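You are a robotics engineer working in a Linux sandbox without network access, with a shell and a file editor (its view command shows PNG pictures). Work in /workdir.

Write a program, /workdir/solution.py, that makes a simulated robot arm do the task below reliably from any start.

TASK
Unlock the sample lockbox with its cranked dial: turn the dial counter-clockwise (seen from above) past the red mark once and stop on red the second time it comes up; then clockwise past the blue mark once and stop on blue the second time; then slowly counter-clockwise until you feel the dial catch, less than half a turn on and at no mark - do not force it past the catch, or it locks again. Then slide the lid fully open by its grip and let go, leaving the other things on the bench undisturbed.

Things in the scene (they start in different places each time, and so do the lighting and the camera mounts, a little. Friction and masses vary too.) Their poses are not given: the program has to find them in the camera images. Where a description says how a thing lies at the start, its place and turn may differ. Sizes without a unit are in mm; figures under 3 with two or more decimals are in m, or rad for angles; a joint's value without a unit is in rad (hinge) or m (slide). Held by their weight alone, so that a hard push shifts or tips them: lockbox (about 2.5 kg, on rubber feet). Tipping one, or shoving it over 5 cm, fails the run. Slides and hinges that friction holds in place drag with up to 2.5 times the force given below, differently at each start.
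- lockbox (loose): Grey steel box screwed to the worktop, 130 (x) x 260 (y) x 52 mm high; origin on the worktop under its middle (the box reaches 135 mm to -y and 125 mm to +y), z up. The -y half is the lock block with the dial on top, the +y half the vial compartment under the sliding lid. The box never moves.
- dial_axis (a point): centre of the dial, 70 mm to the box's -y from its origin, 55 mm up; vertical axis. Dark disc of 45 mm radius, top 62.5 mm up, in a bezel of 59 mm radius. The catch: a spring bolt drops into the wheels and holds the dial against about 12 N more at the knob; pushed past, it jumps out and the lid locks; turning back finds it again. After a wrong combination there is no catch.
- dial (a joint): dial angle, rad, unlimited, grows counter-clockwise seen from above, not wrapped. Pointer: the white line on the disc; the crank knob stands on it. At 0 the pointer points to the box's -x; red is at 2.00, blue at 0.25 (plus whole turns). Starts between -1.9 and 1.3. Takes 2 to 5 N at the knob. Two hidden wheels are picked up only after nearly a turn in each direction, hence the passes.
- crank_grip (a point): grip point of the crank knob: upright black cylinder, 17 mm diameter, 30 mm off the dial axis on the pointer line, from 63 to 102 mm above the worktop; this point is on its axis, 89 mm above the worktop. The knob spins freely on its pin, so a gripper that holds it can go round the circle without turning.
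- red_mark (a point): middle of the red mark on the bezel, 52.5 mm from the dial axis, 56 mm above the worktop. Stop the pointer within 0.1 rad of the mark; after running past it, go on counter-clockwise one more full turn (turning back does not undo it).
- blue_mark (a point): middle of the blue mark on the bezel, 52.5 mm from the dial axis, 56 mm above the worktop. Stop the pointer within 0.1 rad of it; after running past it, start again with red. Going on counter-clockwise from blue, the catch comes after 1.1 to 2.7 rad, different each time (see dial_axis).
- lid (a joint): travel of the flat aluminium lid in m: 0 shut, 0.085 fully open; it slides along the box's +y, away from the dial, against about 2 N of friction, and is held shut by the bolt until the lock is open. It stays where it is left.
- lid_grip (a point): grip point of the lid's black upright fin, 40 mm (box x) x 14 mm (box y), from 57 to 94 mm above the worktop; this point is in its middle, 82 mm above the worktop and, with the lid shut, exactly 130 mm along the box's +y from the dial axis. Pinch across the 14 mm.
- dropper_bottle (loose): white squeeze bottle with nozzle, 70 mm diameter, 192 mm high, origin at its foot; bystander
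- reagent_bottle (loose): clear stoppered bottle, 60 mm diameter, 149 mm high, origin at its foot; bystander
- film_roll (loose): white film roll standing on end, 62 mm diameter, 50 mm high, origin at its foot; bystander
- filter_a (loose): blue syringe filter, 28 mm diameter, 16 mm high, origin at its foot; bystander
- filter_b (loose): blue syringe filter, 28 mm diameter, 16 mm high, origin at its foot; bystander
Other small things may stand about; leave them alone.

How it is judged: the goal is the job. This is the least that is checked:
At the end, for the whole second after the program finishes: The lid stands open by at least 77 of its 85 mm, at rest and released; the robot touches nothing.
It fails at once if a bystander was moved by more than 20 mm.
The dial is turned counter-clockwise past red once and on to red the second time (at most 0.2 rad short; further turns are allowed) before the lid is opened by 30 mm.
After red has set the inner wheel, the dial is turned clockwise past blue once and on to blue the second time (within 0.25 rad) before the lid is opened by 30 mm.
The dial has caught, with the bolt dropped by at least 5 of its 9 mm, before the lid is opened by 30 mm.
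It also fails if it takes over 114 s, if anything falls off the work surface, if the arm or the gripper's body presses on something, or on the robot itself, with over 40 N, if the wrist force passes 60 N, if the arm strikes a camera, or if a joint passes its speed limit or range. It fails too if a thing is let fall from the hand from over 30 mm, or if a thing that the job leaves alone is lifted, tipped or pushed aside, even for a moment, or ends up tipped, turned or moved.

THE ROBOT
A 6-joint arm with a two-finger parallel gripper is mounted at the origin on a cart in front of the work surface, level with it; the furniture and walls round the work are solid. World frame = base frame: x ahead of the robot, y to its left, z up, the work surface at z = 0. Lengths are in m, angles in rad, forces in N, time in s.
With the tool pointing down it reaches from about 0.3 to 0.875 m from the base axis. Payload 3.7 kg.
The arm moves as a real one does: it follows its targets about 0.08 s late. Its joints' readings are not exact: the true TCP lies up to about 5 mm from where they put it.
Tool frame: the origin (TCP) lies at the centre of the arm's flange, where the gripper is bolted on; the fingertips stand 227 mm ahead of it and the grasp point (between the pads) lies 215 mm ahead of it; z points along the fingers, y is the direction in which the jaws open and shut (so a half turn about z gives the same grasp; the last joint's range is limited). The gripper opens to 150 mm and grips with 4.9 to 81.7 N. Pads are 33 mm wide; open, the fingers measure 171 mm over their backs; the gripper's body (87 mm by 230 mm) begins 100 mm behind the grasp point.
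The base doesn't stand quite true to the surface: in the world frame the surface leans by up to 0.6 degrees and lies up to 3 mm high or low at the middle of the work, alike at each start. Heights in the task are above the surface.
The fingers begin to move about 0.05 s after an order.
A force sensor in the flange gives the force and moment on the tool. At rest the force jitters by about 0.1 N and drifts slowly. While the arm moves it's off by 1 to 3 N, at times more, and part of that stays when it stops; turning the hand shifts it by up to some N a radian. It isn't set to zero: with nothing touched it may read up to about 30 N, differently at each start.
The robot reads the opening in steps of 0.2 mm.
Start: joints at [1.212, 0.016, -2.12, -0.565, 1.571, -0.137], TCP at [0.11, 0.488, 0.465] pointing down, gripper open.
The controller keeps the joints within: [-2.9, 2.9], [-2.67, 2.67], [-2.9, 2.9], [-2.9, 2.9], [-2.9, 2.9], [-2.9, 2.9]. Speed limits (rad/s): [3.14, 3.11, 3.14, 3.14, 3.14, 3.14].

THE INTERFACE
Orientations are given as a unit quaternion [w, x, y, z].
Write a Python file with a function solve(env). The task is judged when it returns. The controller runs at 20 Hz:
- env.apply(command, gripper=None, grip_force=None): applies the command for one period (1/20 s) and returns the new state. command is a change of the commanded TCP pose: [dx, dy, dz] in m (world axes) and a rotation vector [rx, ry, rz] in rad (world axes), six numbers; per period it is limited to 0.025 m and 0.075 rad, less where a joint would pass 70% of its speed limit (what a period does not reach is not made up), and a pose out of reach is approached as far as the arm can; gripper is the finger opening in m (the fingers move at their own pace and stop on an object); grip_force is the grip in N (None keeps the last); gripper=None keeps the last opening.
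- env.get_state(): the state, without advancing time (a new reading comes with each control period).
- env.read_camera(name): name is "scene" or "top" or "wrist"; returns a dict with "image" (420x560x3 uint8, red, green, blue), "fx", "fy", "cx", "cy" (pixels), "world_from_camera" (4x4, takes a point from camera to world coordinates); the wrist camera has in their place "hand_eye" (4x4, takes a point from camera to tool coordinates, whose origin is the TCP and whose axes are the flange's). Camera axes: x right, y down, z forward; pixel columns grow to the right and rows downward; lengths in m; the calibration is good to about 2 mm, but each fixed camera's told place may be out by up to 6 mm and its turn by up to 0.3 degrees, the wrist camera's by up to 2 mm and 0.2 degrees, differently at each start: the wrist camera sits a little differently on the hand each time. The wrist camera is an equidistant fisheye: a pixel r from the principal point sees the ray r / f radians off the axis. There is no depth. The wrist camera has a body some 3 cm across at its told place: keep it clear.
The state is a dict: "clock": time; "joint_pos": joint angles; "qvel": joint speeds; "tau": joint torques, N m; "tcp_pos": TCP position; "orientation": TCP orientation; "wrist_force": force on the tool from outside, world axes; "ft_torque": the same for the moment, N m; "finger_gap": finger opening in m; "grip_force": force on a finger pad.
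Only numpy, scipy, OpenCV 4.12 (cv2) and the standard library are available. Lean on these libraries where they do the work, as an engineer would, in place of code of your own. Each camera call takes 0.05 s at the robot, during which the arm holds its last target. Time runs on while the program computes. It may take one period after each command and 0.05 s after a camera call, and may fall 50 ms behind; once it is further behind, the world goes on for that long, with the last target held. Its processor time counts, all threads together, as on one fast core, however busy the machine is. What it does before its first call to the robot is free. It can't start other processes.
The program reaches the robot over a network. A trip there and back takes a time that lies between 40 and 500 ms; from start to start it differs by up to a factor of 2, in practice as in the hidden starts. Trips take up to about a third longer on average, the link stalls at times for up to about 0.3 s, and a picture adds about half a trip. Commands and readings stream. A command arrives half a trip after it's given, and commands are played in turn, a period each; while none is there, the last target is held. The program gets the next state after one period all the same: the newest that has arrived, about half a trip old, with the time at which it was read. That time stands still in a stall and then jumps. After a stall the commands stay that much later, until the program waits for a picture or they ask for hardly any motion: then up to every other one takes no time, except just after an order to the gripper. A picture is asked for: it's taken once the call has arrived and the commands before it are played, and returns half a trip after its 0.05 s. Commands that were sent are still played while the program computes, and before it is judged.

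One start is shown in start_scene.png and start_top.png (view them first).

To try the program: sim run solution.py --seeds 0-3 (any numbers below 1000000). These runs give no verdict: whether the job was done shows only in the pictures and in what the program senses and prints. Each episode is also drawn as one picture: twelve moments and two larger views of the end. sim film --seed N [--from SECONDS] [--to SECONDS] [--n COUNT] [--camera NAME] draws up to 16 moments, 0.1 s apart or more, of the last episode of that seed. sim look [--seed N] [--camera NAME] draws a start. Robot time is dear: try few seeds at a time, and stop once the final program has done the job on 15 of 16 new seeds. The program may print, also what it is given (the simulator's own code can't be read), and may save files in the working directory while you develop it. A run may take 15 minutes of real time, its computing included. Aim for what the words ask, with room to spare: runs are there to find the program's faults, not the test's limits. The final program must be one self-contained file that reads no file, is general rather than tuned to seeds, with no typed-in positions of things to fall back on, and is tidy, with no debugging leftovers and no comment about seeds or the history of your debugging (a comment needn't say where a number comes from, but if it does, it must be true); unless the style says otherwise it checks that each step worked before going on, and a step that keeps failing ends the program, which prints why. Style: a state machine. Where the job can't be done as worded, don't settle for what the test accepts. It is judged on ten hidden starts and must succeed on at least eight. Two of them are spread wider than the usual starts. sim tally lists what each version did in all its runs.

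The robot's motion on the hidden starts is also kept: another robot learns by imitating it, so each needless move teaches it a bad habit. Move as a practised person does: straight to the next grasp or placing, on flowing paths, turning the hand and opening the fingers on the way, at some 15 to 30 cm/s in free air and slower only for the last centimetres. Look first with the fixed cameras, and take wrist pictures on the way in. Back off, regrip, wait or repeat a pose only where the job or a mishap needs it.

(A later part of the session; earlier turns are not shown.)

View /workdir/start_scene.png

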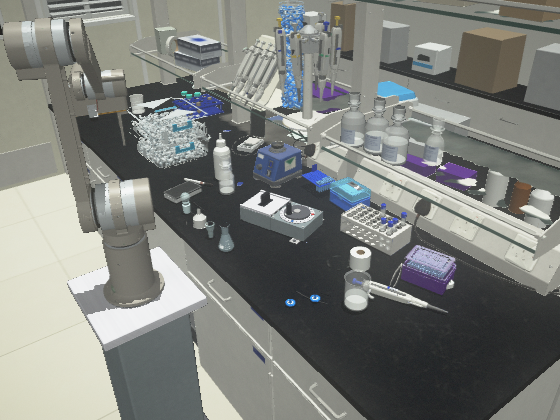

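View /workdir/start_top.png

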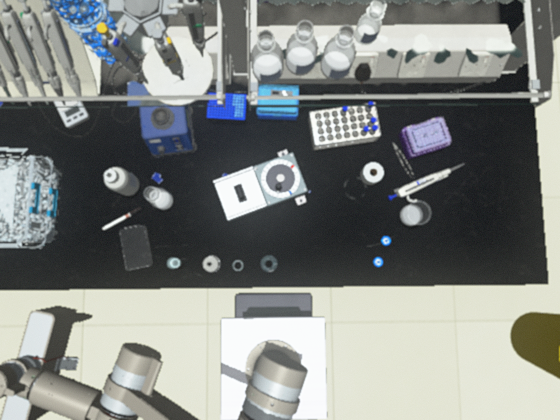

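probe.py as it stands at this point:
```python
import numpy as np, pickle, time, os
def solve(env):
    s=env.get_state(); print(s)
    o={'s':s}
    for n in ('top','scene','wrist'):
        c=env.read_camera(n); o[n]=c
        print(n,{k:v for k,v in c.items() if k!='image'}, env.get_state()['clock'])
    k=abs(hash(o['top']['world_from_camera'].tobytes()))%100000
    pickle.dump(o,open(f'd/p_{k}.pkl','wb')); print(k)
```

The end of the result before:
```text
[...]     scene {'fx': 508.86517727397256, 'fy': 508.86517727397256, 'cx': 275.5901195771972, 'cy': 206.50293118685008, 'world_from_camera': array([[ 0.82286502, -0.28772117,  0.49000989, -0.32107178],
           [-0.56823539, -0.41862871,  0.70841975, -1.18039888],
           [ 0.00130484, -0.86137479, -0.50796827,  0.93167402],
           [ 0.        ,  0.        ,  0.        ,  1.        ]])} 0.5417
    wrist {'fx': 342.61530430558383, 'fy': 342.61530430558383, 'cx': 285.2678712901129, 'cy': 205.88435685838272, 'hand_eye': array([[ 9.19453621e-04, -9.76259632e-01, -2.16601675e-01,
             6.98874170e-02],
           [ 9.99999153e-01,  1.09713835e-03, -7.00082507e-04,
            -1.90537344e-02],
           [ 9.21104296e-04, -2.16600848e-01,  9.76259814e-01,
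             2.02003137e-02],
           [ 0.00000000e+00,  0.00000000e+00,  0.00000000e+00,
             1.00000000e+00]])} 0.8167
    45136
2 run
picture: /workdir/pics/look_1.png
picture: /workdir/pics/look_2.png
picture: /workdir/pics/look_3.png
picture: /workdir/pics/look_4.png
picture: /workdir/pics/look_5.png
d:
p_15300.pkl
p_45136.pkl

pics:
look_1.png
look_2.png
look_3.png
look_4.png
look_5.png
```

```bash
cd /workdir; for s in 6 7 8 9 10 11 12 13; do sim look --seed $s --camera top; done; python3 -c "
import cv2,numpy as np
ims=[cv2.imread(f'pics/look_{i}.png') for i in [1,2,3,4,6,7,8,9,10,11,12,13]]
print(ims[0].shape)
ims=[cv2.resize(i[70:310,120:440],None,fx=1.6,fy=1.6,interpolation=cv2.INTER_CUBIC) for i in ims]
cv2.imwrite('d/m.png',np.vstack([np.hstack(ims[i:i+3]) for i in (0,3,6,9)]))
"
```

View /workdir/d/m.png

View /workdir/pics/look_5.png

```text
picture: /workdir/pics/look_6.png
picture: /workdir/pics/look_7.png
picture: /workdir/pics/look_8.png
picture: /workdir/pics/look_9.png
picture: /workdir/pics/look_10.png
picture: /workdir/pics/look_11.png
picture: /workdir/pics/look_12.png
picture: /workdir/pics/look_13.png
(420, 560, 3)
```

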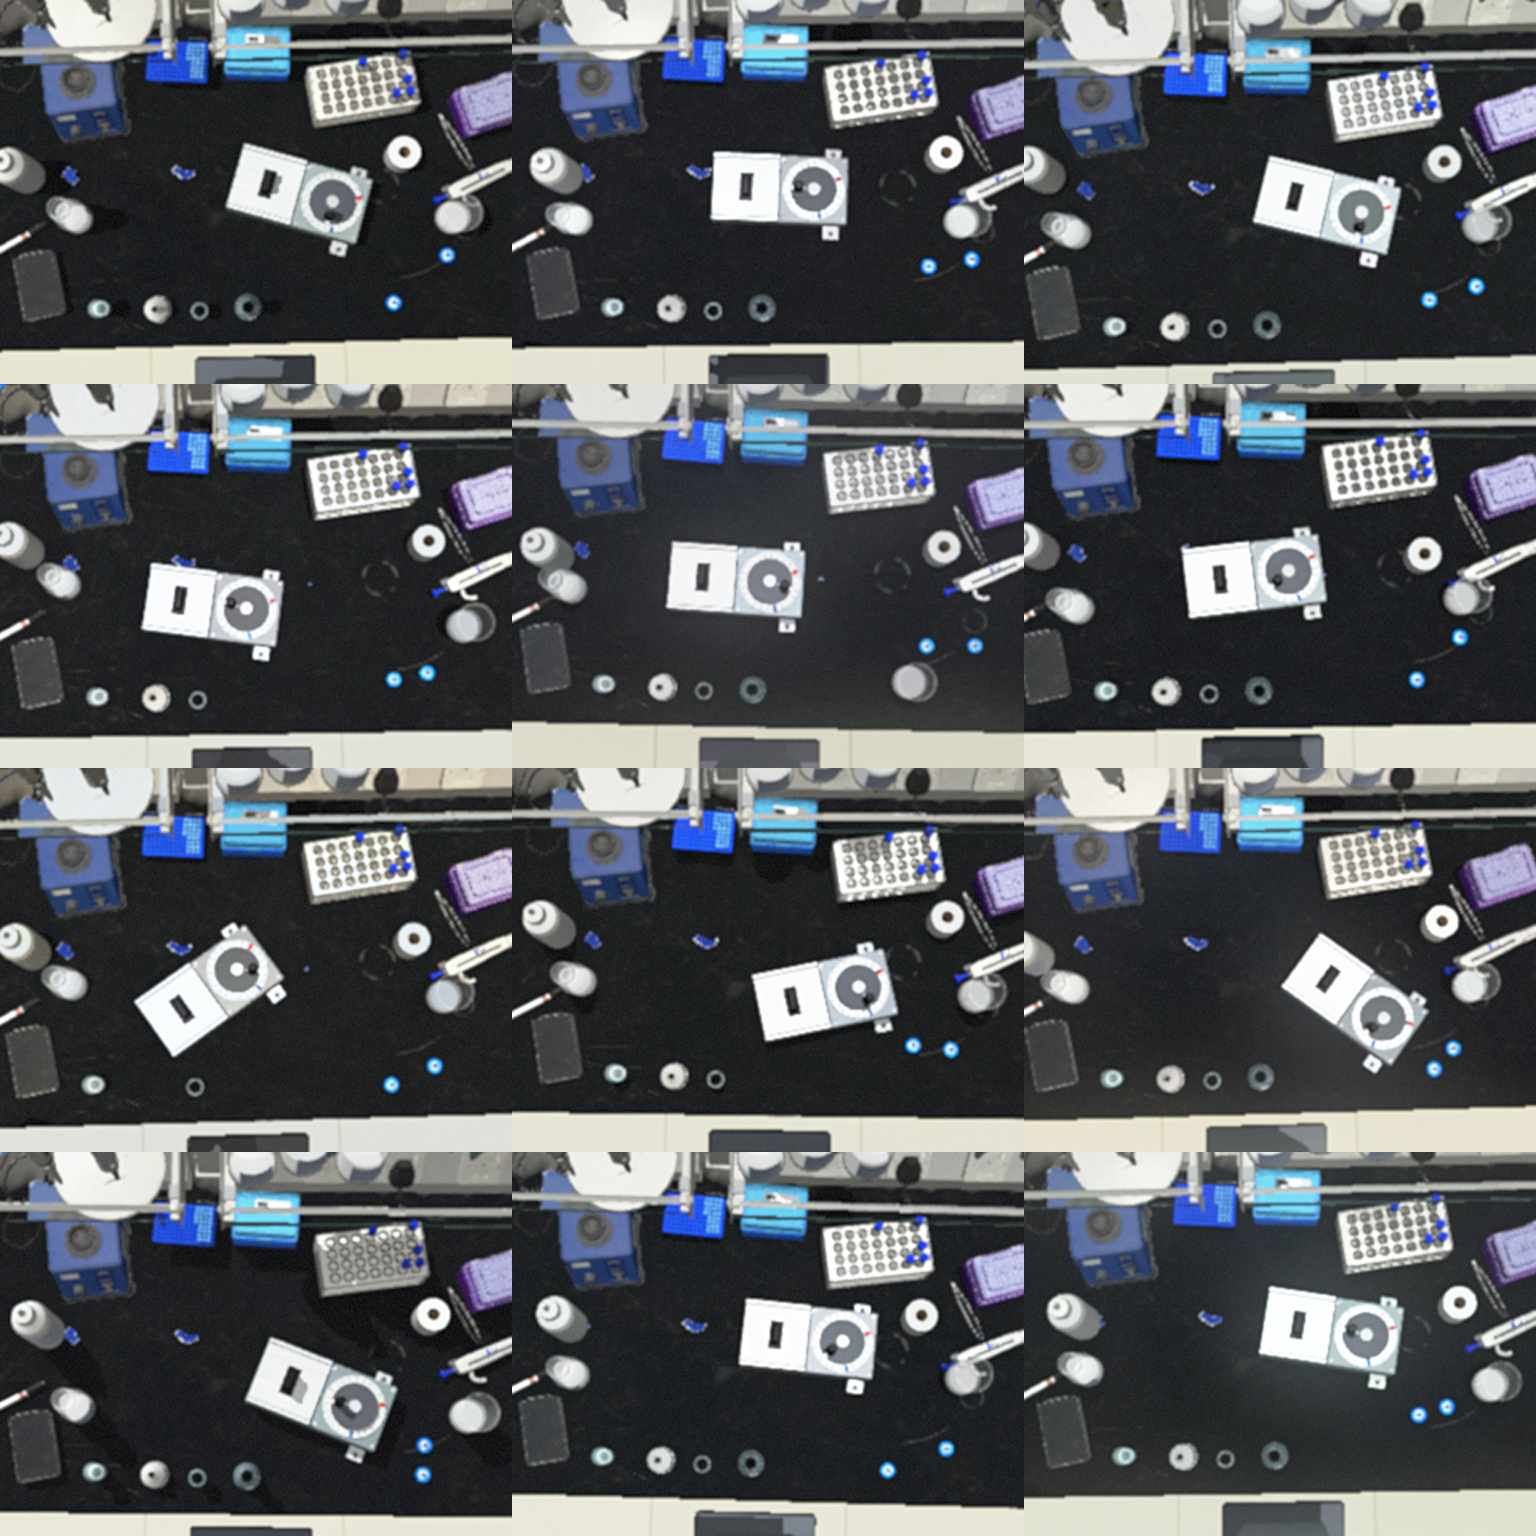

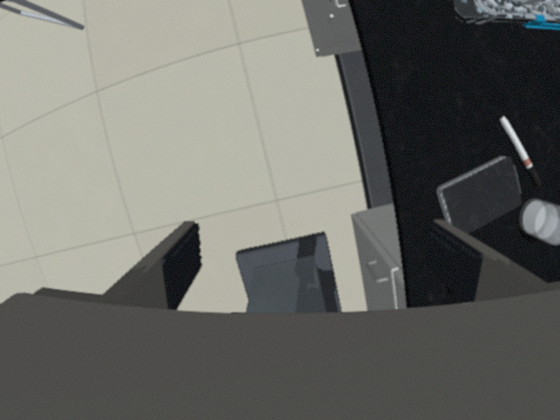

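```bash
cd /workdir; cat > vis.py <<'E'
import numpy as np, cv2
from scipy.spatial.transform import Rotation
def project(cam, T, P, fisheye):
    p=(P-T[:3,3])@T[:3,:3]
    if fisheye:
        r=np.hypot(p[...,0],p[...,1]); k=np.arctan2(r,p[...,2])/np.maximum(r,1e-9)
    else: k=1/p[...,2]
    return np.stack([cam['fx']*k*p[...,0]+cam['cx'],cam['fy']*k*p[...,1]+cam['cy']],-1).astype(np.float32)
def rect(cam,T,fish,xs,ys,z):
    X,Y=np.meshgrid(xs,ys,indexing='ij')
    uv=project(cam,T,np.stack([X,Y,np.full_like(X,z)],-1),fish)
    return cv2.remap(cam['image'],uv,None,cv2.INTER_LINEAR)
def shade(x,y):
    r=np.hypot(x,y); g=np.zeros_like(x)
    g[(abs(x)<.065)&(y>-.065)&(y<.195)]=.7
    g[(abs(x)<.065)&(y>.065)&(y<.195)]=1
    g[r<.059]=1; g[r<.045]=.35; g[r<.011]=1
    g[(abs(x)<.02)&(abs(y-.13)<.009)]=.1
    return g.astype(np.float32), ((abs(x)<.08)&(y>-.08)&(y<.21)).astype(np.float32)
def coarse(cam):
    st=.004; xs=np.arange(.05,1.0,st); ys=np.arange(-.65,.65,st)
    g=cv2.cvtColor(rect(cam,cam['world_from_camera'],False,xs,ys,.056),cv2.COLOR_RGB2GRAY).astype(np.float32)
    n=42; a=np.arange(-n,n+1)*st; X,Y=np.meshgrid(a,a,indexing='ij'); best=[]
    for yaw in np.radians(np.arange(-180,180,5)):
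        c,s=np.cos(yaw),np.sin(yaw)
        t,m=shade(c*X+s*Y,-s*X+c*Y+.065)
        r=np.nan_to_num(cv2.matchTemplate(g,t,cv2.TM_CCOEFF_NORMED,mask=m),posinf=0,neginf=0)
        i,j=np.unravel_index(r.argmax(),r.shape)
        best.append((r[i,j],xs[i+n]+.065*s,ys[j+n]-.065*c,yaw))
    return max(best)
E
python3 -c "
from vis import *; import pickle,time
o=pickle.load(open('d/p_15300.pkl','rb')); c=o['top']
t=time.process_time();print(coarse(c),time.process_time()-t)
for i in [1,2,3,4,6,7,8,9,10,11,12,13]:
    c['image']=cv2.imread(f'pics/look_{i}.png')[...,::-1].copy(); print(np.round(coarse(c),3))
"
cat vis.py > probe.py; cat >> probe.py <<'E'
import pickle
def solve(env):
    s=env.get_state(); top=env.read_camera('top'); sc,x,y,yaw=coarse(top); print(sc,x,y,yaw)
    P=[s['tcp_pos'].copy(),Rotation.from_quat(np.roll(s['orientation'],-1))]; log=[]; pics=[]
    R=Rotation.from_euler('z',yaw)*Rotation.from_euler('x',np.pi)
    def go(p,T,g):
        n=int(T*20); d=np.r_[p-P[0],(R*P[1].inv()).as_rotvec()]; u=np.linspace(0,1,n+1); u=np.diff(u*u*(3-2*u))
        for k in u: log.append(env.apply(d*k,gripper=g))
        P[:]=[p,R]
        for k in range(6): log.append(env.apply(np.zeros(6)))
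        c=env.read_camera('wrist'); pics.append((c,env.get_state())); print(p,env.get_state()['tcp_pos'])
    go(np.array([x-.03,y+.04,.42]),3,.07)
    go(np.array([x,y,.36]),.8,.07)
    pickle.dump((top,(x,y,yaw),pics,log),open(f'd/w_{int(x*1000)}_{int(y*1000)}.pkl','wb'))
E
sim run probe.py --seeds 0-2; ls d
```

```text
(np.float32(0.89734775), np.float64(0.533287131548351), np.float64(-0.04201250394579295), np.float64(0.17453292519943295)) 0.6999287020000001
[ 0.888  0.537 -0.141 -0.262]
[ 0.886  0.566 -0.083  0.   ]
[ 0.877  0.513 -0.149 -0.262]
[ 0.864  0.496  0.021 -0.087]
[ 0.889  0.544  0.001 -0.087]
[ 0.866  0.564 -0.011  0.087]
[0.881 0.535 0.041 0.611]
[ 0.879  0.501 -0.17   0.175]
[ 0.885  0.445 -0.191 -0.611]
[ 0.874  0.44  -0.183 -0.349]
[ 0.875  0.56  -0.139 -0.087]
[ 0.889  0.571 -0.158 -0.175]
seed 0: ran (7.03 s, 0.45 s of it while the program computed)
  peaks (forces smoothed over 0.04 s; joint_speed as a share of its limit): {'wrist_N': 0.78, 'joint_speed': 0.26}
  printed:
    0.89734775 0.533287131548351 -0.04201250394579295 0.17453292519943295
    [ 0.50328713 -0.0020125   0.42      ] [ 0.50321882 -0.00171188  0.42055899]
    [ 0.53328713 -0.0420125   0.36      ] [ 0.53331611 -0.04206165  0.360617  ]
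seed 1: ran (7.19 s, 0.53 s of it while the program computed)
  peaks (forces smoothed over 0.04 s; joint_speed as a share of its limit): {'wrist_N': 0.82, 'joint_speed': 0.21}
  printed:
    0.8735207 0.5476651232785983 0.061247344624037206 0.08726646259971647
    [0.51766512 0.10124734 0.42      ] [0.51762768 0.10151604 0.42059546]
    [0.54766512 0.06124734 0.36      ] [0.5477747  0.06119846 0.36053364]
seed 2: ran (7.17 s, 0.53 s of it while the program computed)
  peaks (forces smoothed over 0.04 s; joint_speed as a share of its limit): {'wrist_N': 1.48, 'joint_speed': 0.32}
  printed:
    0.8614398 0.5211767620683366 -0.15678517870878897 -0.2617993877991494
    [ 0.49117676 -0.11678518  0.42      ] [ 0.49105267 -0.1164964   0.42059957]
    [ 0.52117676 -0.15678518  0.36      ] [ 0.52124772 -0.15671774  0.36057532]
seed 0 drawn, picture: /workdir/pics/film_5_0.png
seed 1 drawn, picture: /workdir/pics/film_5_1.png
seed 2 drawn, picture: /workdir/pics/film_5_2.png
3 run
m.png
p_15300.pkl
p_45136.pkl
w_521_-156.pkl
w_533_-42.pkl
w_547_61.pkl
```

```bash
cd /workdir; cat > v2.py <<'E'
from vis import *; import pickle,glob
def camT(c,s):
    T=np.eye(4); T[:3,:3]=Rotation.from_quat(np.roll(s['orientation'],-1)).as_matrix(); T[:3,3]=s['tcp_pos']; return T@c['hand_eye']
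rows=[]
for f in sorted(glob.glob('d/w_*.pkl')):
    top,(x,y,yaw),pics,log=pickle.load(open(f,'rb'))
    r=[c['image'] for c,s in pics]
    c,s=pics[1]
    im=rect(c,camT(c,s),True,x+np.linspace(.084,-.084,420),y+np.linspace(.21,-.07,700),.056)
    rows.append(np.hstack(r+[im]))
cv2.imwrite('d/m.png',np.vstack(rows)[...,::-1])
for s in log[::3]: print(s['clock'],s['tcp_pos'].round(4),s['wrist_force'].round(2),round(s['finger_gap'],4))
E
python3 v2.py
```

View /workdir/d/m.png

View /workdir/pics/film_5_1.png

```text
0.7667 [0.1099 0.4875 0.4649] [ 0.52 -4.33 -1.75] 0.1499
0.9333 [0.1099 0.4875 0.4649] [ 0.3  -4.17 -1.83] 0.1499
1.0833 [0.111  0.4865 0.4651] [ 0.01 -4.04 -1.5 ] 0.1336
1.2167 [0.1167 0.4812 0.4644] [ 0.06 -3.61 -1.29] 0.1104
1.3833 [0.1298 0.4688 0.4631] [ 0.75 -3.34 -1.16] 0.0811
1.5417 [0.1472 0.4524 0.4613] [ 1.06 -4.05 -1.55] 0.0704
1.6583 [0.1616 0.4387 0.4598] [-0.46 -3.12 -2.7 ] 0.0701
1.8333 [0.1882 0.4134 0.4568] [-0.66 -4.08 -0.77] 0.0699
1.9917 [0.2156 0.3874 0.4539] [-0.79 -4.02 -1.54] 0.0699
2.1417 [0.2436 0.3608 0.4509] [-1.01 -2.83 -2.36] 0.0699
2.2917 [0.273  0.3328 0.4477] [ 0.75 -4.15 -1.29] 0.0699
2.4333 [0.2981 0.3086 0.4456] [-2.2  -4.95 -1.82] 0.0699
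2.5833 [0.3282 0.2797 0.4426] [-0.95 -3.55 -1.82] 0.0699
2.7417 [0.3598 0.2492 0.4382] [-2.   -5.23 -0.85] 0.0699
2.8917 [0.389  0.2215 0.4351] [-2.74 -3.98 -1.55] 0.0699
3.0333 [0.4152 0.1967 0.4322] [-1.36 -4.43 -2.18] 0.0699
3.1833 [0.4409 0.1723 0.4294] [-2.63 -4.46 -2.06] 0.0699
3.3333 [0.4638 0.1506 0.4268] [-3.6  -4.17 -2.81] 0.0699
3.4833 [0.4836 0.1321 0.4247] [-1.99 -3.98 -2.42] 0.0699
3.6333 [0.4997 0.1178 0.4228] [-2.51 -4.5  -2.81] 0.0699
3.7917 [0.5114 0.1072 0.4213] [-2.65 -3.7  -2.08] 0.0699
3.9417 [0.5169 0.1022 0.4206] [-2.73 -4.22 -1.82] 0.0699
4.45 [0.5176 0.1015 0.4206] [-3.64 -3.82 -1.81] 0.0699
4.6 [0.5177 0.1015 0.4206] [-3.3  -3.77 -1.86] 0.0699
4.7417 [0.5193 0.0999 0.4196] [-2.88 -3.32 -1.08] 0.0699
4.9 [0.5253 0.0918 0.407 ] [-3.55 -3.54 -1.25] 0.0699
5.0417 [0.5327 0.0816 0.3908] [-3.58 -3.29 -1.44] 0.0699
5.1833 [0.5395 0.0724 0.3767] [-3.37 -3.79 -1.06] 0.0699
5.35 [0.546  0.0637 0.3636] [-2.98 -5.1  -1.95] 0.0699
5.5 [0.5478 0.0612 0.3597] [-3.36 -4.69 -1.48] 0.0699
```

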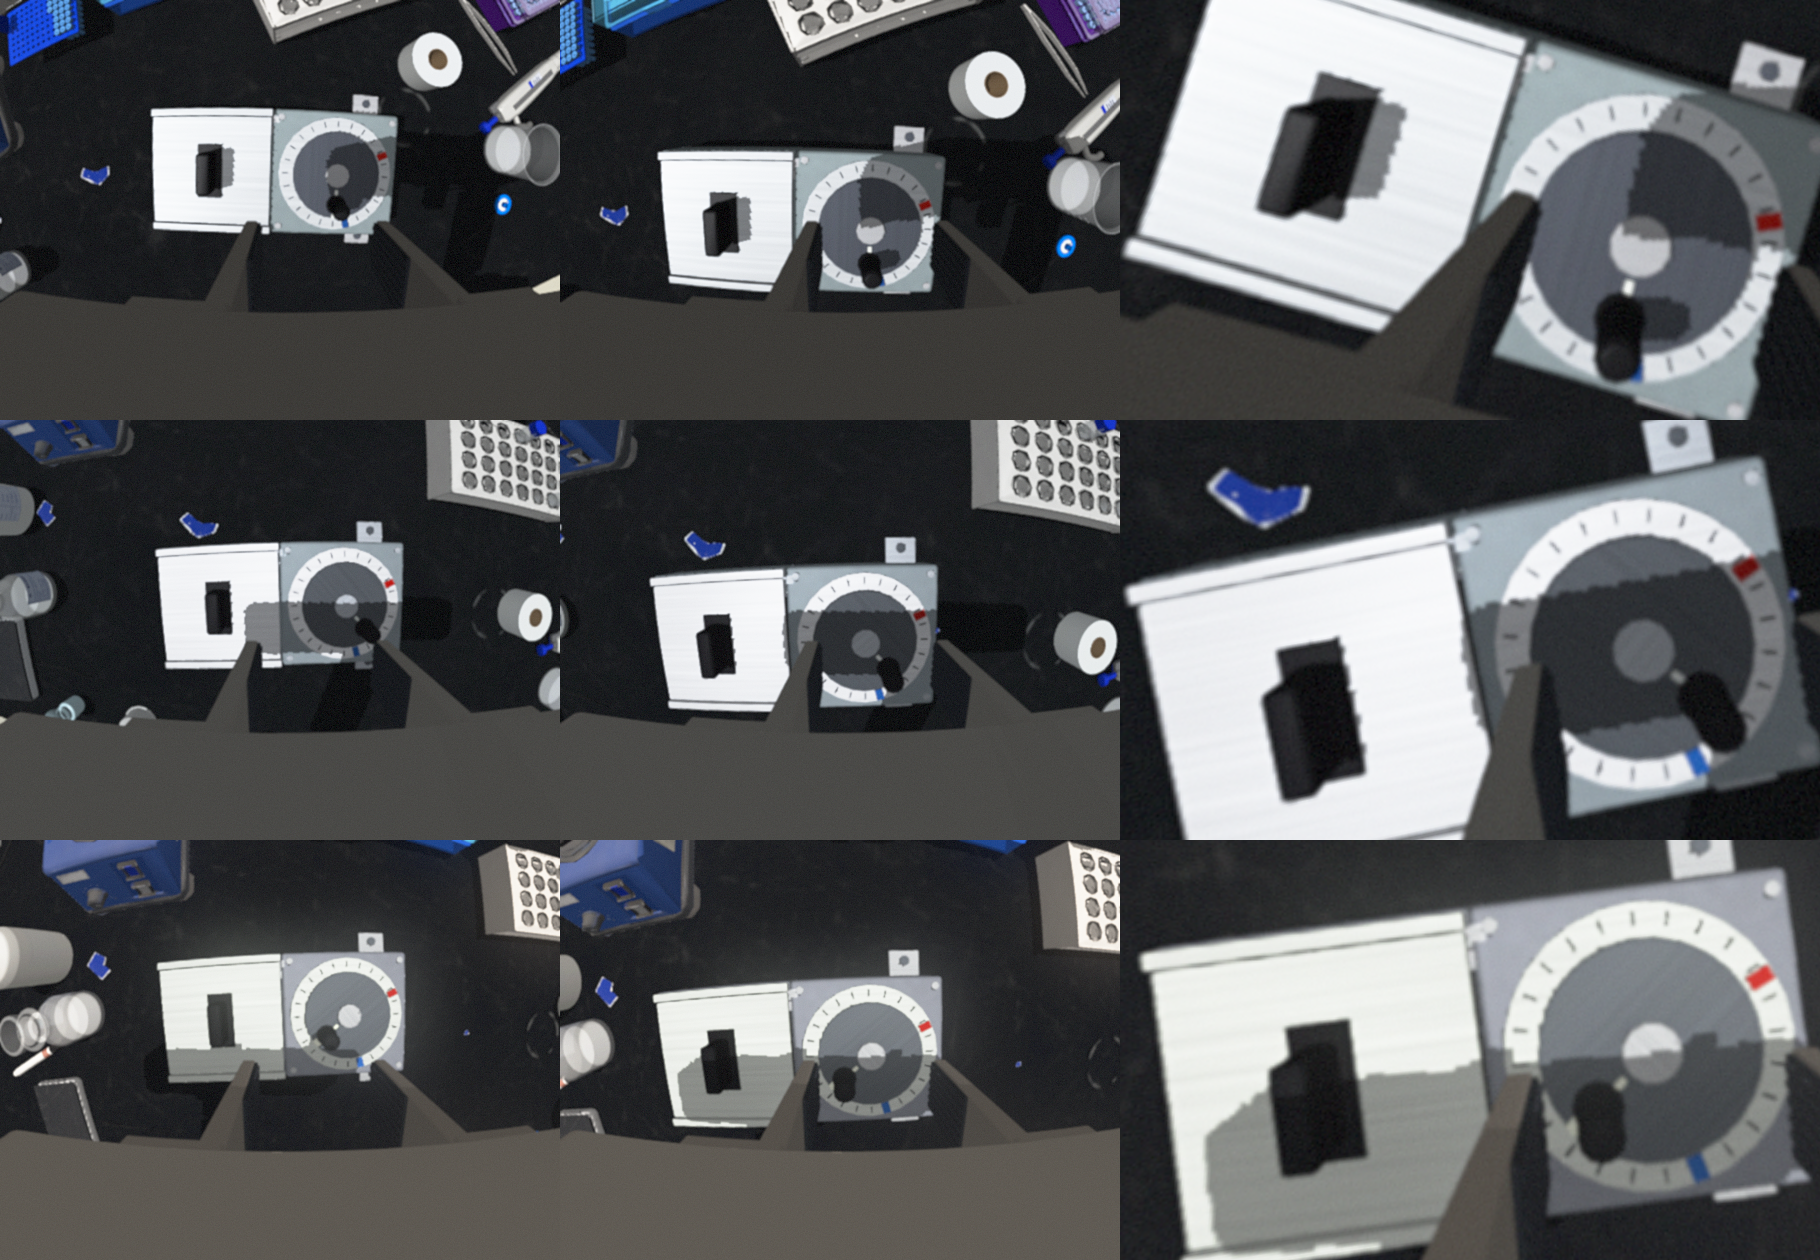

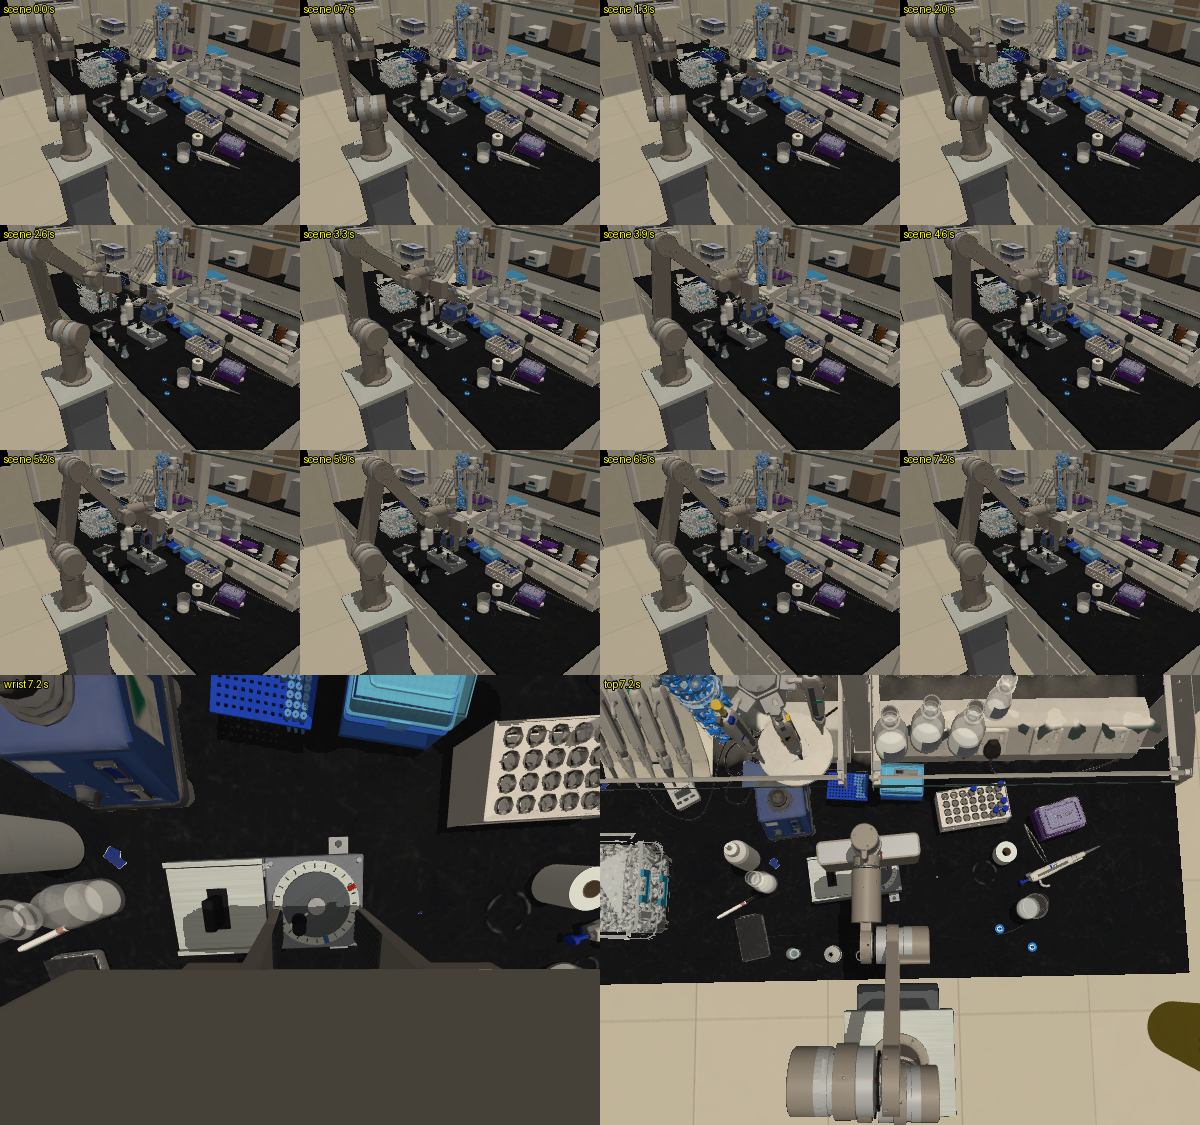

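```bash
cd /workdir; cat > part1.py <<'E'
"""Unlock the sample lockbox with its cranked dial and slide its lid open.

The top camera finds the box and one wrist picture on the way in measures it and the crank.
The hand carries the knob round the dial without turning, keeps its circle centred by the
force it feels, stops at the catch, and then slides the lid. `Job` is the state machine.
"""
from dataclasses import dataclass

import cv2
import numpy as np
from scipy.ndimage import gaussian_filter1d
from scipy.optimize import least_squares
from scipy.spatial.transform import Rotation

# The lockbox, in a frame with the box's axes and its origin on the worktop under the dial.
BOX_HALF_WIDTH, BOX_NEAR_END, BOX_FAR_END, BOX_TOP = 0.065, -0.065, 0.195, 0.052
BEZEL_RADIUS, BEZEL_TOP, MARK_RADIUS = 0.059, 0.056, 0.0525
DISC_RADIUS, DISC_TOP, HUB_RADIUS = 0.045, 0.0625, 0.012
CRANK_RADIUS, KNOB_RADIUS, KNOB_FOOT, KNOB_TOP, KNOB_GRIP = 0.030, 0.0085, 0.063, 0.102, 0.089
LID_START, LID_TOP, LID_TRAVEL = 0.065, 0.057, 0.085
FIN_Y, FIN_GRIP, FIN_TOP, FIN_LENGTH, FIN_THICKNESS = 0.130, 0.082, 0.094, 0.040, 0.014
RED, BLUE = 2.00, 0.25
CATCH_RANGE = (1.1, 2.7)
TURN = 2 * np.pi
UP = np.array([0.0, 0.0, 1.0])


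def pointer(angle):
    """Direction, in the box frame, of the pointer at a dial angle (or an array of them)."""
    return np.stack([-np.cos(angle), -np.sin(angle), np.zeros_like(angle)], -1)


@dataclass
class Box:
    origin: np.ndarray
    yaw: float

    def direction(self, vector):
        return np.asarray(vector) @ Rotation.from_euler("z", self.yaw).as_matrix().T

    def point(self, local):
        return self.origin + self.direction(local)


# ---------------------------------------------------------------------------- vision

class View:
    """A picture together with the place from which it was taken."""

    def __init__(self, shot, world_from_camera, fisheye):
        self.colour = shot["image"].astype(np.float32)
        self.grey = cv2.cvtColor(self.colour, cv2.COLOR_RGB2GRAY)
        self.focal = np.array([shot["fx"], shot["fy"]])
        self.principal = np.array([shot["cx"], shot["cy"]])
        self.axes, self.eye = world_from_camera[:3, :3], world_from_camera[:3, 3]
        self.fisheye = fisheye

    def project(self, points):
        p = (points - self.eye) @ self.axes
        if self.fisheye:
            off_axis = np.maximum(np.hypot(p[..., 0], p[..., 1]), 1e-9)
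            scale = np.arctan2(off_axis, p[..., 2]) / off_axis
        else:
            scale = 1 / p[..., 2]
        return (p[..., :2] * scale[..., None] * self.focal + self.principal).astype(np.float32)

    def sample(self, grid, colour=False):
        """The picture's values at a two-dimensional grid of world points."""
        image = self.colour if colour else self.grey
        return cv2.remap(image, self.project(grid), None, cv2.INTER_LINEAR)


def box_template(x, y):
    """Rough brightness of the box's top at box coordinates, and the mask where it counts."""
    radius = np.hypot(x, y)
    on_box = (abs(x) < BOX_HALF_WIDTH) & (y > BOX_NEAR_END) & (y < BOX_FAR_END)
    on_fin = (abs(x) < FIN_LENGTH / 2) & (abs(y - FIN_Y) < 0.009)
    shade = np.select(
        [on_fin, radius < HUB_RADIUS, radius < DISC_RADIUS, radius < BEZEL_RADIUS,
         on_box & (y > LID_START), on_box],
        [0.1, 1.0, 0.35, 1.0, 1.0, 0.7])
    rim = 0.015
    mask = (abs(x) < BOX_HALF_WIDTH + rim) & (y > BOX_NEAR_END - rim) & (y < BOX_FAR_END + rim)
    return shade.astype(np.float32), mask.astype(np.float32)


def find_box(view):
    """Search the bench within reach for the shut box. Returns it and its correlation."""
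    cell, half = 0.005, 34
    xs, ys = np.arange(0.1, 1.0, cell), np.arange(-0.63, 0.63, cell)
    bench = view.sample(np.stack(np.broadcast_arrays(xs[:, None], ys, BEZEL_TOP), -1))
    u, v = np.mgrid[-half:half + 1, -half:half + 1] * cell
    middle = (BOX_NEAR_END + BOX_FAR_END) / 2
    best, best_score = None, -np.inf
    for yaw in np.radians(np.arange(-180, 180, 6)):
        c, s = np.cos(yaw), np.sin(yaw)
        shade, mask = box_template(c * u + s * v, c * v - s * u + middle)
        scores = cv2.matchTemplate(bench, shade, cv2.TM_CCOEFF_NORMED, mask=mask)
        _, score, _, (j, i) = cv2.minMaxLoc(np.nan_to_num(scores, posinf=0, neginf=0))
        if score > best_score:
            origin = np.array([xs[i + half] + middle * s, ys[j + half] - middle * c, 0.0])
            best, best_score = Box(origin, yaw), score
    return best, best_score


def box_edges():
    """Points on the box's clearest edges, and for each the direction from dark to bright."""
    ring = pointer(np.linspace(0, TURN, 72, endpoint=False))
    points, normals = list(DISC_RADIUS * ring + DISC_TOP * UP), list(ring)
    for side in (-1, 1):
        for y in np.linspace(0.0, BOX_FAR_END - 0.01, 24):
            points.append([side * BOX_HALF_WIDTH, y, LID_TOP if y > LID_START else BOX_TOP])
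            normals.append([-side, 0, 0])
    return np.array(points), np.array(normals)


def refine_box(view, box):
    """Fit the box's edges to a close picture. Returns it and the share of edges that agree."""
    points, normals = box_edges()
    pose = np.r_[box.origin, box.yaw]
    for reach in (0.016, 0.008, 0.004, 0.003):
        box = Box(pose[:3], pose[3])
        at, along = box.point(points), box.direction(normals)
        offsets = np.arange(-reach, reach, 0.0002)
        profiles = view.sample(at[:, None] + offsets[:, None] * along[:, None])
        steepest = gaussian_filter1d(profiles, 4, order=1, mode="nearest").argmax(axis=1)
        seen = view.project(at + offsets[steepest, None] * along)
        across = view.project(at + 0.001 * along) - view.project(at)
        across /= np.linalg.norm(across, axis=1, keepdims=True)

        def misses(p):
            return ((view.project(Box(p[:3], p[3]).point(points)) - seen) * across).sum(axis=1)

        fit = least_squares(misses, pose, loss="cauchy", f_scale=150 * reach, x_scale=[1, 1, 1, 10])
        pose = fit.x
    return Box(pose[:3], pose[3]), np.mean(abs(fit.fun) < 1.5)


def find_red_mark(view, box):
    """Dial angle at which the bezel is reddest."""
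    angles = np.arange(0, TURN, 0.01)
    radii = MARK_RADIUS + np.linspace(-0.003, 0.003, 5)
    ring = box.point(radii[:, None, None] * pointer(angles) + BEZEL_TOP * UP)
    red, green, blue = view.sample(ring, colour=True).mean(axis=0).T
    redness = (red - np.maximum(green, blue)) / (red + 10)
    return angles[gaussian_filter1d(redness, 5, mode="wrap").argmax()]


def find_crank(view, box):
    """Dial angle at which the knob's outline fits best, and the log contrast across it."""
    angles = np.arange(-np.pi, np.pi, 0.005)
    feet = box.point(CRANK_RADIUS * pointer(angles))[:, None]
    ring = pointer(np.linspace(0, TURN, 24, endpoint=False))
    away = (feet - view.eye) * [1, 1, 0]
    # The far half of an upright cylinder's outline is its top, the near half its foot.
    heights = np.where((away * ring).sum(axis=-1, keepdims=True) > 0, KNOB_TOP, KNOB_FOOT)
    inside, outside = (
        np.log(view.sample(feet + heights * UP + (KNOB_RADIUS + step) * ring) + 5)
        for step in (-0.0012, 0.0012))
    contrast = gaussian_filter1d(np.clip(outside - inside, -0.5, 0.5).mean(axis=1), 3, mode="wrap")
    return angles[contrast.argmax()], contrast.max()
E
sed -i 's/        return (p\[..., :2\] \* scale\[..., None\] \* self.focal + self.principal).astype(np.float32)/        return p[..., :2] * scale[..., None] * self.focal + self.principal/; s/cv2.remap(image, self.project(grid), None/cv2.remap(image, self.project(grid).astype(np.float32), None/' part1.py
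cat > v3.py <<'E'
from part1 import *; import pickle,glob,time
def camT(c,s):
    T=np.eye(4); T[:3,:3]=Rotation.from_quat(np.roll(s['orientation'],-1)).as_matrix(); T[:3,3]=s['tcp_pos']; return T@c['hand_eye']
def draw(v,b,th):
    im=cv2.resize(v.colour.astype(np.uint8),None,fx=3,fy=3,interpolation=cv2.INTER_CUBIC)
    ring=pointer(np.linspace(0,TURN,16))
    P=np.vstack([box_edges()[0]]+[CRANK_RADIUS*pointer(th)+KNOB_RADIUS*ring+z*UP for z in (KNOB_FOOT,KNOB_TOP)]+[MARK_RADIUS*pointer(np.array([RED,BLUE]))+.056*UP])
    for p in v.project(b.point(P)): cv2.circle(im,tuple(np.round(p*3+1).astype(int)),1,(0,255,0),-1)
    return cv2.getRectSubPix(im,(900,500),tuple(v.project(b.point([0,.06,.05]))*3))
if __name__=='__main__':
  rows=[]
  for f in sorted(glob.glob('d/w_*.pkl')):
    top,_,pics,log=pickle.load(open(f,'rb')); t=time.process_time()
    b0,sc=find_box(View(top,top['world_from_camera'],False)); print(b0,sc,time.process_time()-t); r=[]
    for c,s in pics:
        t=time.process_time();v=View(c,camT(c,s),True); b,q=refine_box(v,b0); th,k=find_crank(v,b); print('  ',b,q,find_red_mark(v,b),th,k,time.process_time()-t); r.append(draw(v,b,th))
    rows.append(np.hstack(r))
  cv2.imwrite('d/m.png',np.vstack(rows)[...,::-1])
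E
python3 v3.py; python3 -c "import matplotlib"
```

View /workdir/d/m.png

```text
Box(origin=array([ 0.5149139 , -0.15681867,  0.        ]), yaw=np.float64(-0.3141592653589793)) 0.8791711330413818 0.42064077600000005
   Box(origin=array([ 0.50805413, -0.15508668, -0.00751961]), yaw=np.float64(-0.2986665439311612)) 0.8666666666666667 2.0 0.018407346410139525 0.49902263 0.02775150599999998
   Box(origin=array([ 0.50810539, -0.15515918, -0.00627893]), yaw=np.float64(-0.28918275895584705)) 0.8 1.98 0.02840734641013931 0.48193285 0.022198375000000103
Box(origin=array([ 0.53351426, -0.04357959,  0.        ]), yaw=np.float64(0.20943951023931956)) 0.8707932829856873 0.3256631270000001
   Box(origin=array([ 0.52632821, -0.04060576, -0.00669096]), yaw=np.float64(0.19789637343008237)) 0.875 2.0 0.7084073464101248 0.43619558 0.02140789200000004
   Box(origin=array([ 0.52645096, -0.04090339, -0.00543555]), yaw=np.float64(0.2045882311322179)) 0.8083333333333333 1.99 0.7134073464101247 0.48862585 0.0192424149999999
Box(origin=array([0.54679435, 0.06035608, 0.        ]), yaw=np.float64(0.10471975511965978)) 0.8893561959266663 0.32670343700000015
   Box(origin=array([ 0.54787265,  0.05942529, -0.00568415]), yaw=np.float64(0.13008207883326106)) 0.9166666666666666 1.99 -0.9165926535898405 0.3903967 0.0196768650000001
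   Box(origin=array([ 0.54809881,  0.05906476, -0.00457217]), yaw=np.float64(0.13249431578064877)) 0.825 1.99 -0.9165926535898405 0.45707452 0.018775508000000052
Traceback (most recent call last):
  File "<string>", line 1, in <module>
    import matplotlib
ModuleNotFoundError: No module named 'matplotlib'
```

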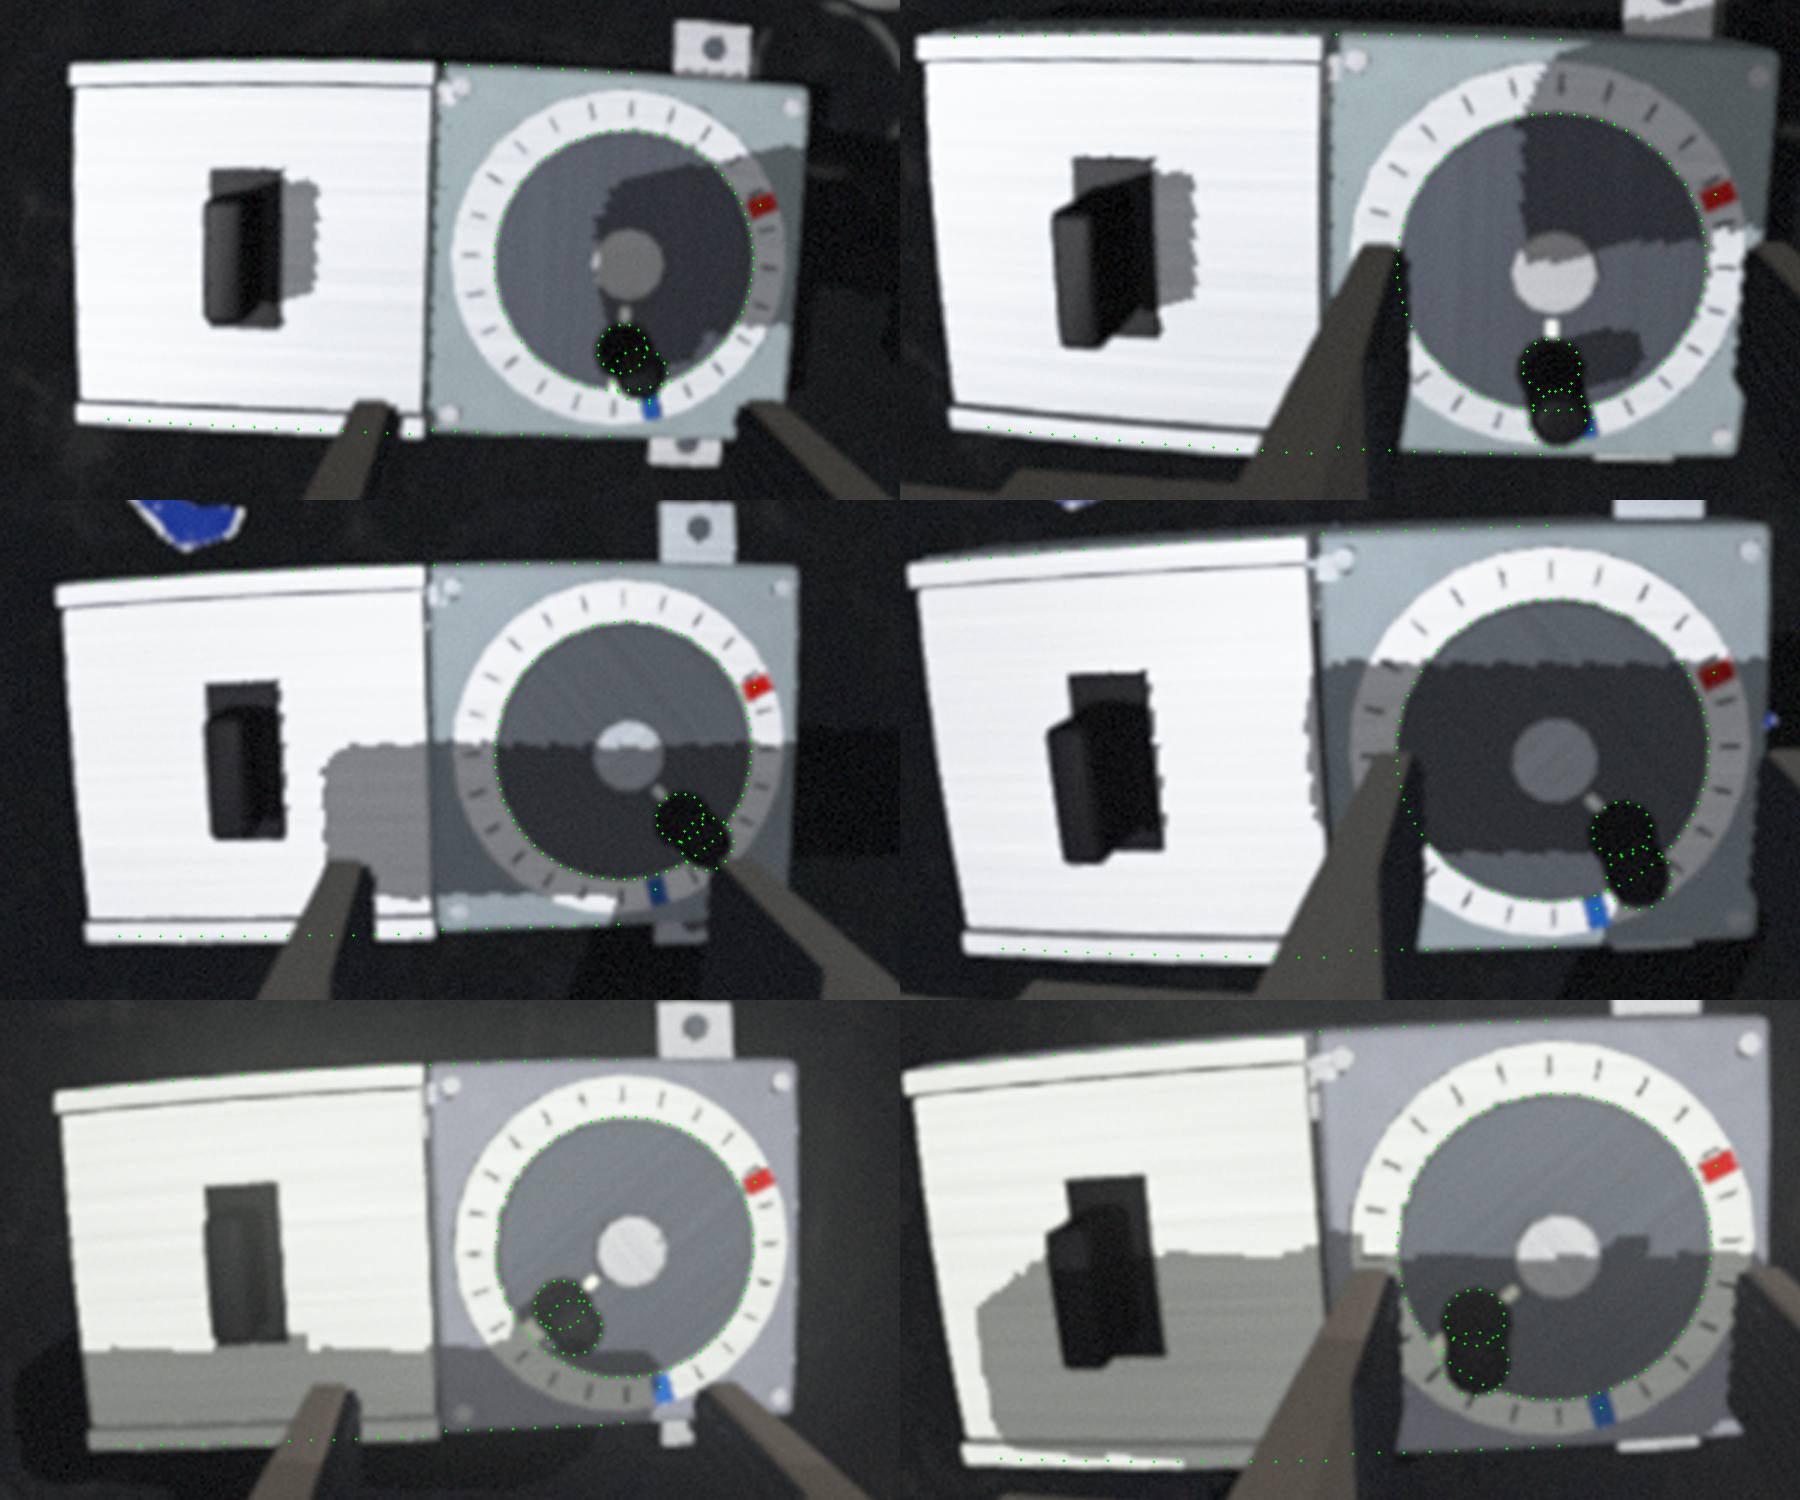

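```bash
cd /workdir; cat > v4.py <<'E'
from v3 import *
pts,nrm=box_edges(); D=[]; p0=[]
for k,f in enumerate(sorted(glob.glob('d/w_*.pkl'))):
    top,_,pics,log=pickle.load(open(f,'rb'))
    b0,sc=find_box(View(top,top['world_from_camera'],False))
    for c,s in pics:
        v=View(c,camT(c,s),True); b,q=refine_box(v,b0)
        at,al=b.point(pts),b.direction(nrm); o=np.arange(-.006,.006,.0001)
        st=gaussian_filter1d(v.sample(at[:,None]+o[:,None]*al[:,None]),8,order=1,mode='nearest').argmax(1)
        ac=v.project(at+.001*al)-v.project(at); ac/=np.linalg.norm(ac,axis=1,keepdims=True)
        D.append((k,v,v.project(at+o[st,None]*al),ac))
    p0+=[*b.origin,b.yaw]
rail=pts[:,2]==LID_TOP; blk=pts[:,2]==BOX_TOP
def res(p):
    P=pts.copy(); P[rail,2]+=p[13]; P[rail]-=nrm[rail]*p[14]; P[blk,2]+=p[15]
    return np.concatenate([((v.project(Box(p[4*k:4*k+3],p[4*k+3]).point(P))-s)*a).sum(1)-p[12] for k,v,s,a in D])
r=least_squares(res,p0+[.3,0,0,0],loss='cauchy',f_scale=.4,x_scale='jac'); np.set_printoptions(suppress=True,precision=4,linewidth=200); print(r.x.reshape(4,4)); print(r.fun.reshape(6,-1)[[0,5]].round(1))
E
python3 v4.py
```

```text
[[ 0.508  -0.1551 -0.007  -0.2976]
 [ 0.5264 -0.0407 -0.0059  0.198 ]
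 [ 0.548   0.0592 -0.0055  0.1296]
 [ 0.0694  0.0082 -0.0004  0.0007]]
[[ 2.1 -2.1 -3.1 -2.9 -0.6  0.5  0.4  0.5  0.3  0.5  0.4  0.1  0.4  0.   0.1  0.5  0.3  0.4  0.5  0.4  0.3  0.3  0.4  1.   0.6  0.2  0.4  0.3 -0.8 -0.4 -0.1 -0.2 -0.1 -0.5  0.  -0.1 -0.4  0.2 -0.
   0.1  0.2  0.2 -0.   0.3  0.1 -0.1  0.1 -0.2  0.2 -0.  -0.1 -0.   0.2 -0.   0.2  0.2  0.   0.2  0.   0.   0.2 -0.   0.3 -0.  -0.1  0.2  0.2  0.1  0.1 -0.1  0.2  4.3 -0.3  0.1 -0.1 -0.2 -0.1  0.3
  -0.  -0.3  0.1 -0.6 -4.6 -3.3 -3.6 -0.5 -0.3 -0.4 -0.6 -0.3 -0.1 -0.3 -0.2 -0.   0.2 -0.1 -0.  -0.1  0.1  0.1  0.   0.1  0.1 -0.2 -0.1  0.  -0.1 -0.1  0.  -0.2 -0.   0.2  0.  -0.   0.3 -0.   0.1
   0.2  0.3  0.2]
 [-0.3 -0.6 -0.2  1.7 -0.5 -0.3 -0.4 -0.7 -0.5 -0.6 -0.6 -0.6 -0.5 -0.5 -0.5 -0.6 -0.4 -0.3 -0.4 -0.1 -0.3 -0.2 -0.   0.1  0.  -0.1 -0.3 -0.  -0.1  0.   0.  -0.1  0.1  0.1 -0.4  0.  -0.1 -0.2 -0.
  -0.  -0.7  0.  -0.2  0.   0.1  0.  -0.3 -0.1  0.   0.5 -0.5  0.1  0.7  0.2 -0.   0.8 -6.   0.7  0.3  0.   0.1  4.9  2.3 -1.9 -4.9 -5.4 -4.2 -0.8 -0.3 -0.2 -0.6 -0.4 -0.3 -0.2  0.1  0.   0.3  0.2
   0.2 -3.1  2.6  2.9 -3.4 -3.5 -3.5 -0.4 -0.   0.2  0.1  0.5  0.2  0.7  0.5  0.7  0.9  0.9  0.4  0.2  0.3  0.2  0.2  0.2  0.2  0.3 -0.1  0.1  0.1  0.2 -0.   0.3 -0.1  0.3  0.4  0.1  0.4 -0.   0.5
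   0.1  0.3  0.4]]
```

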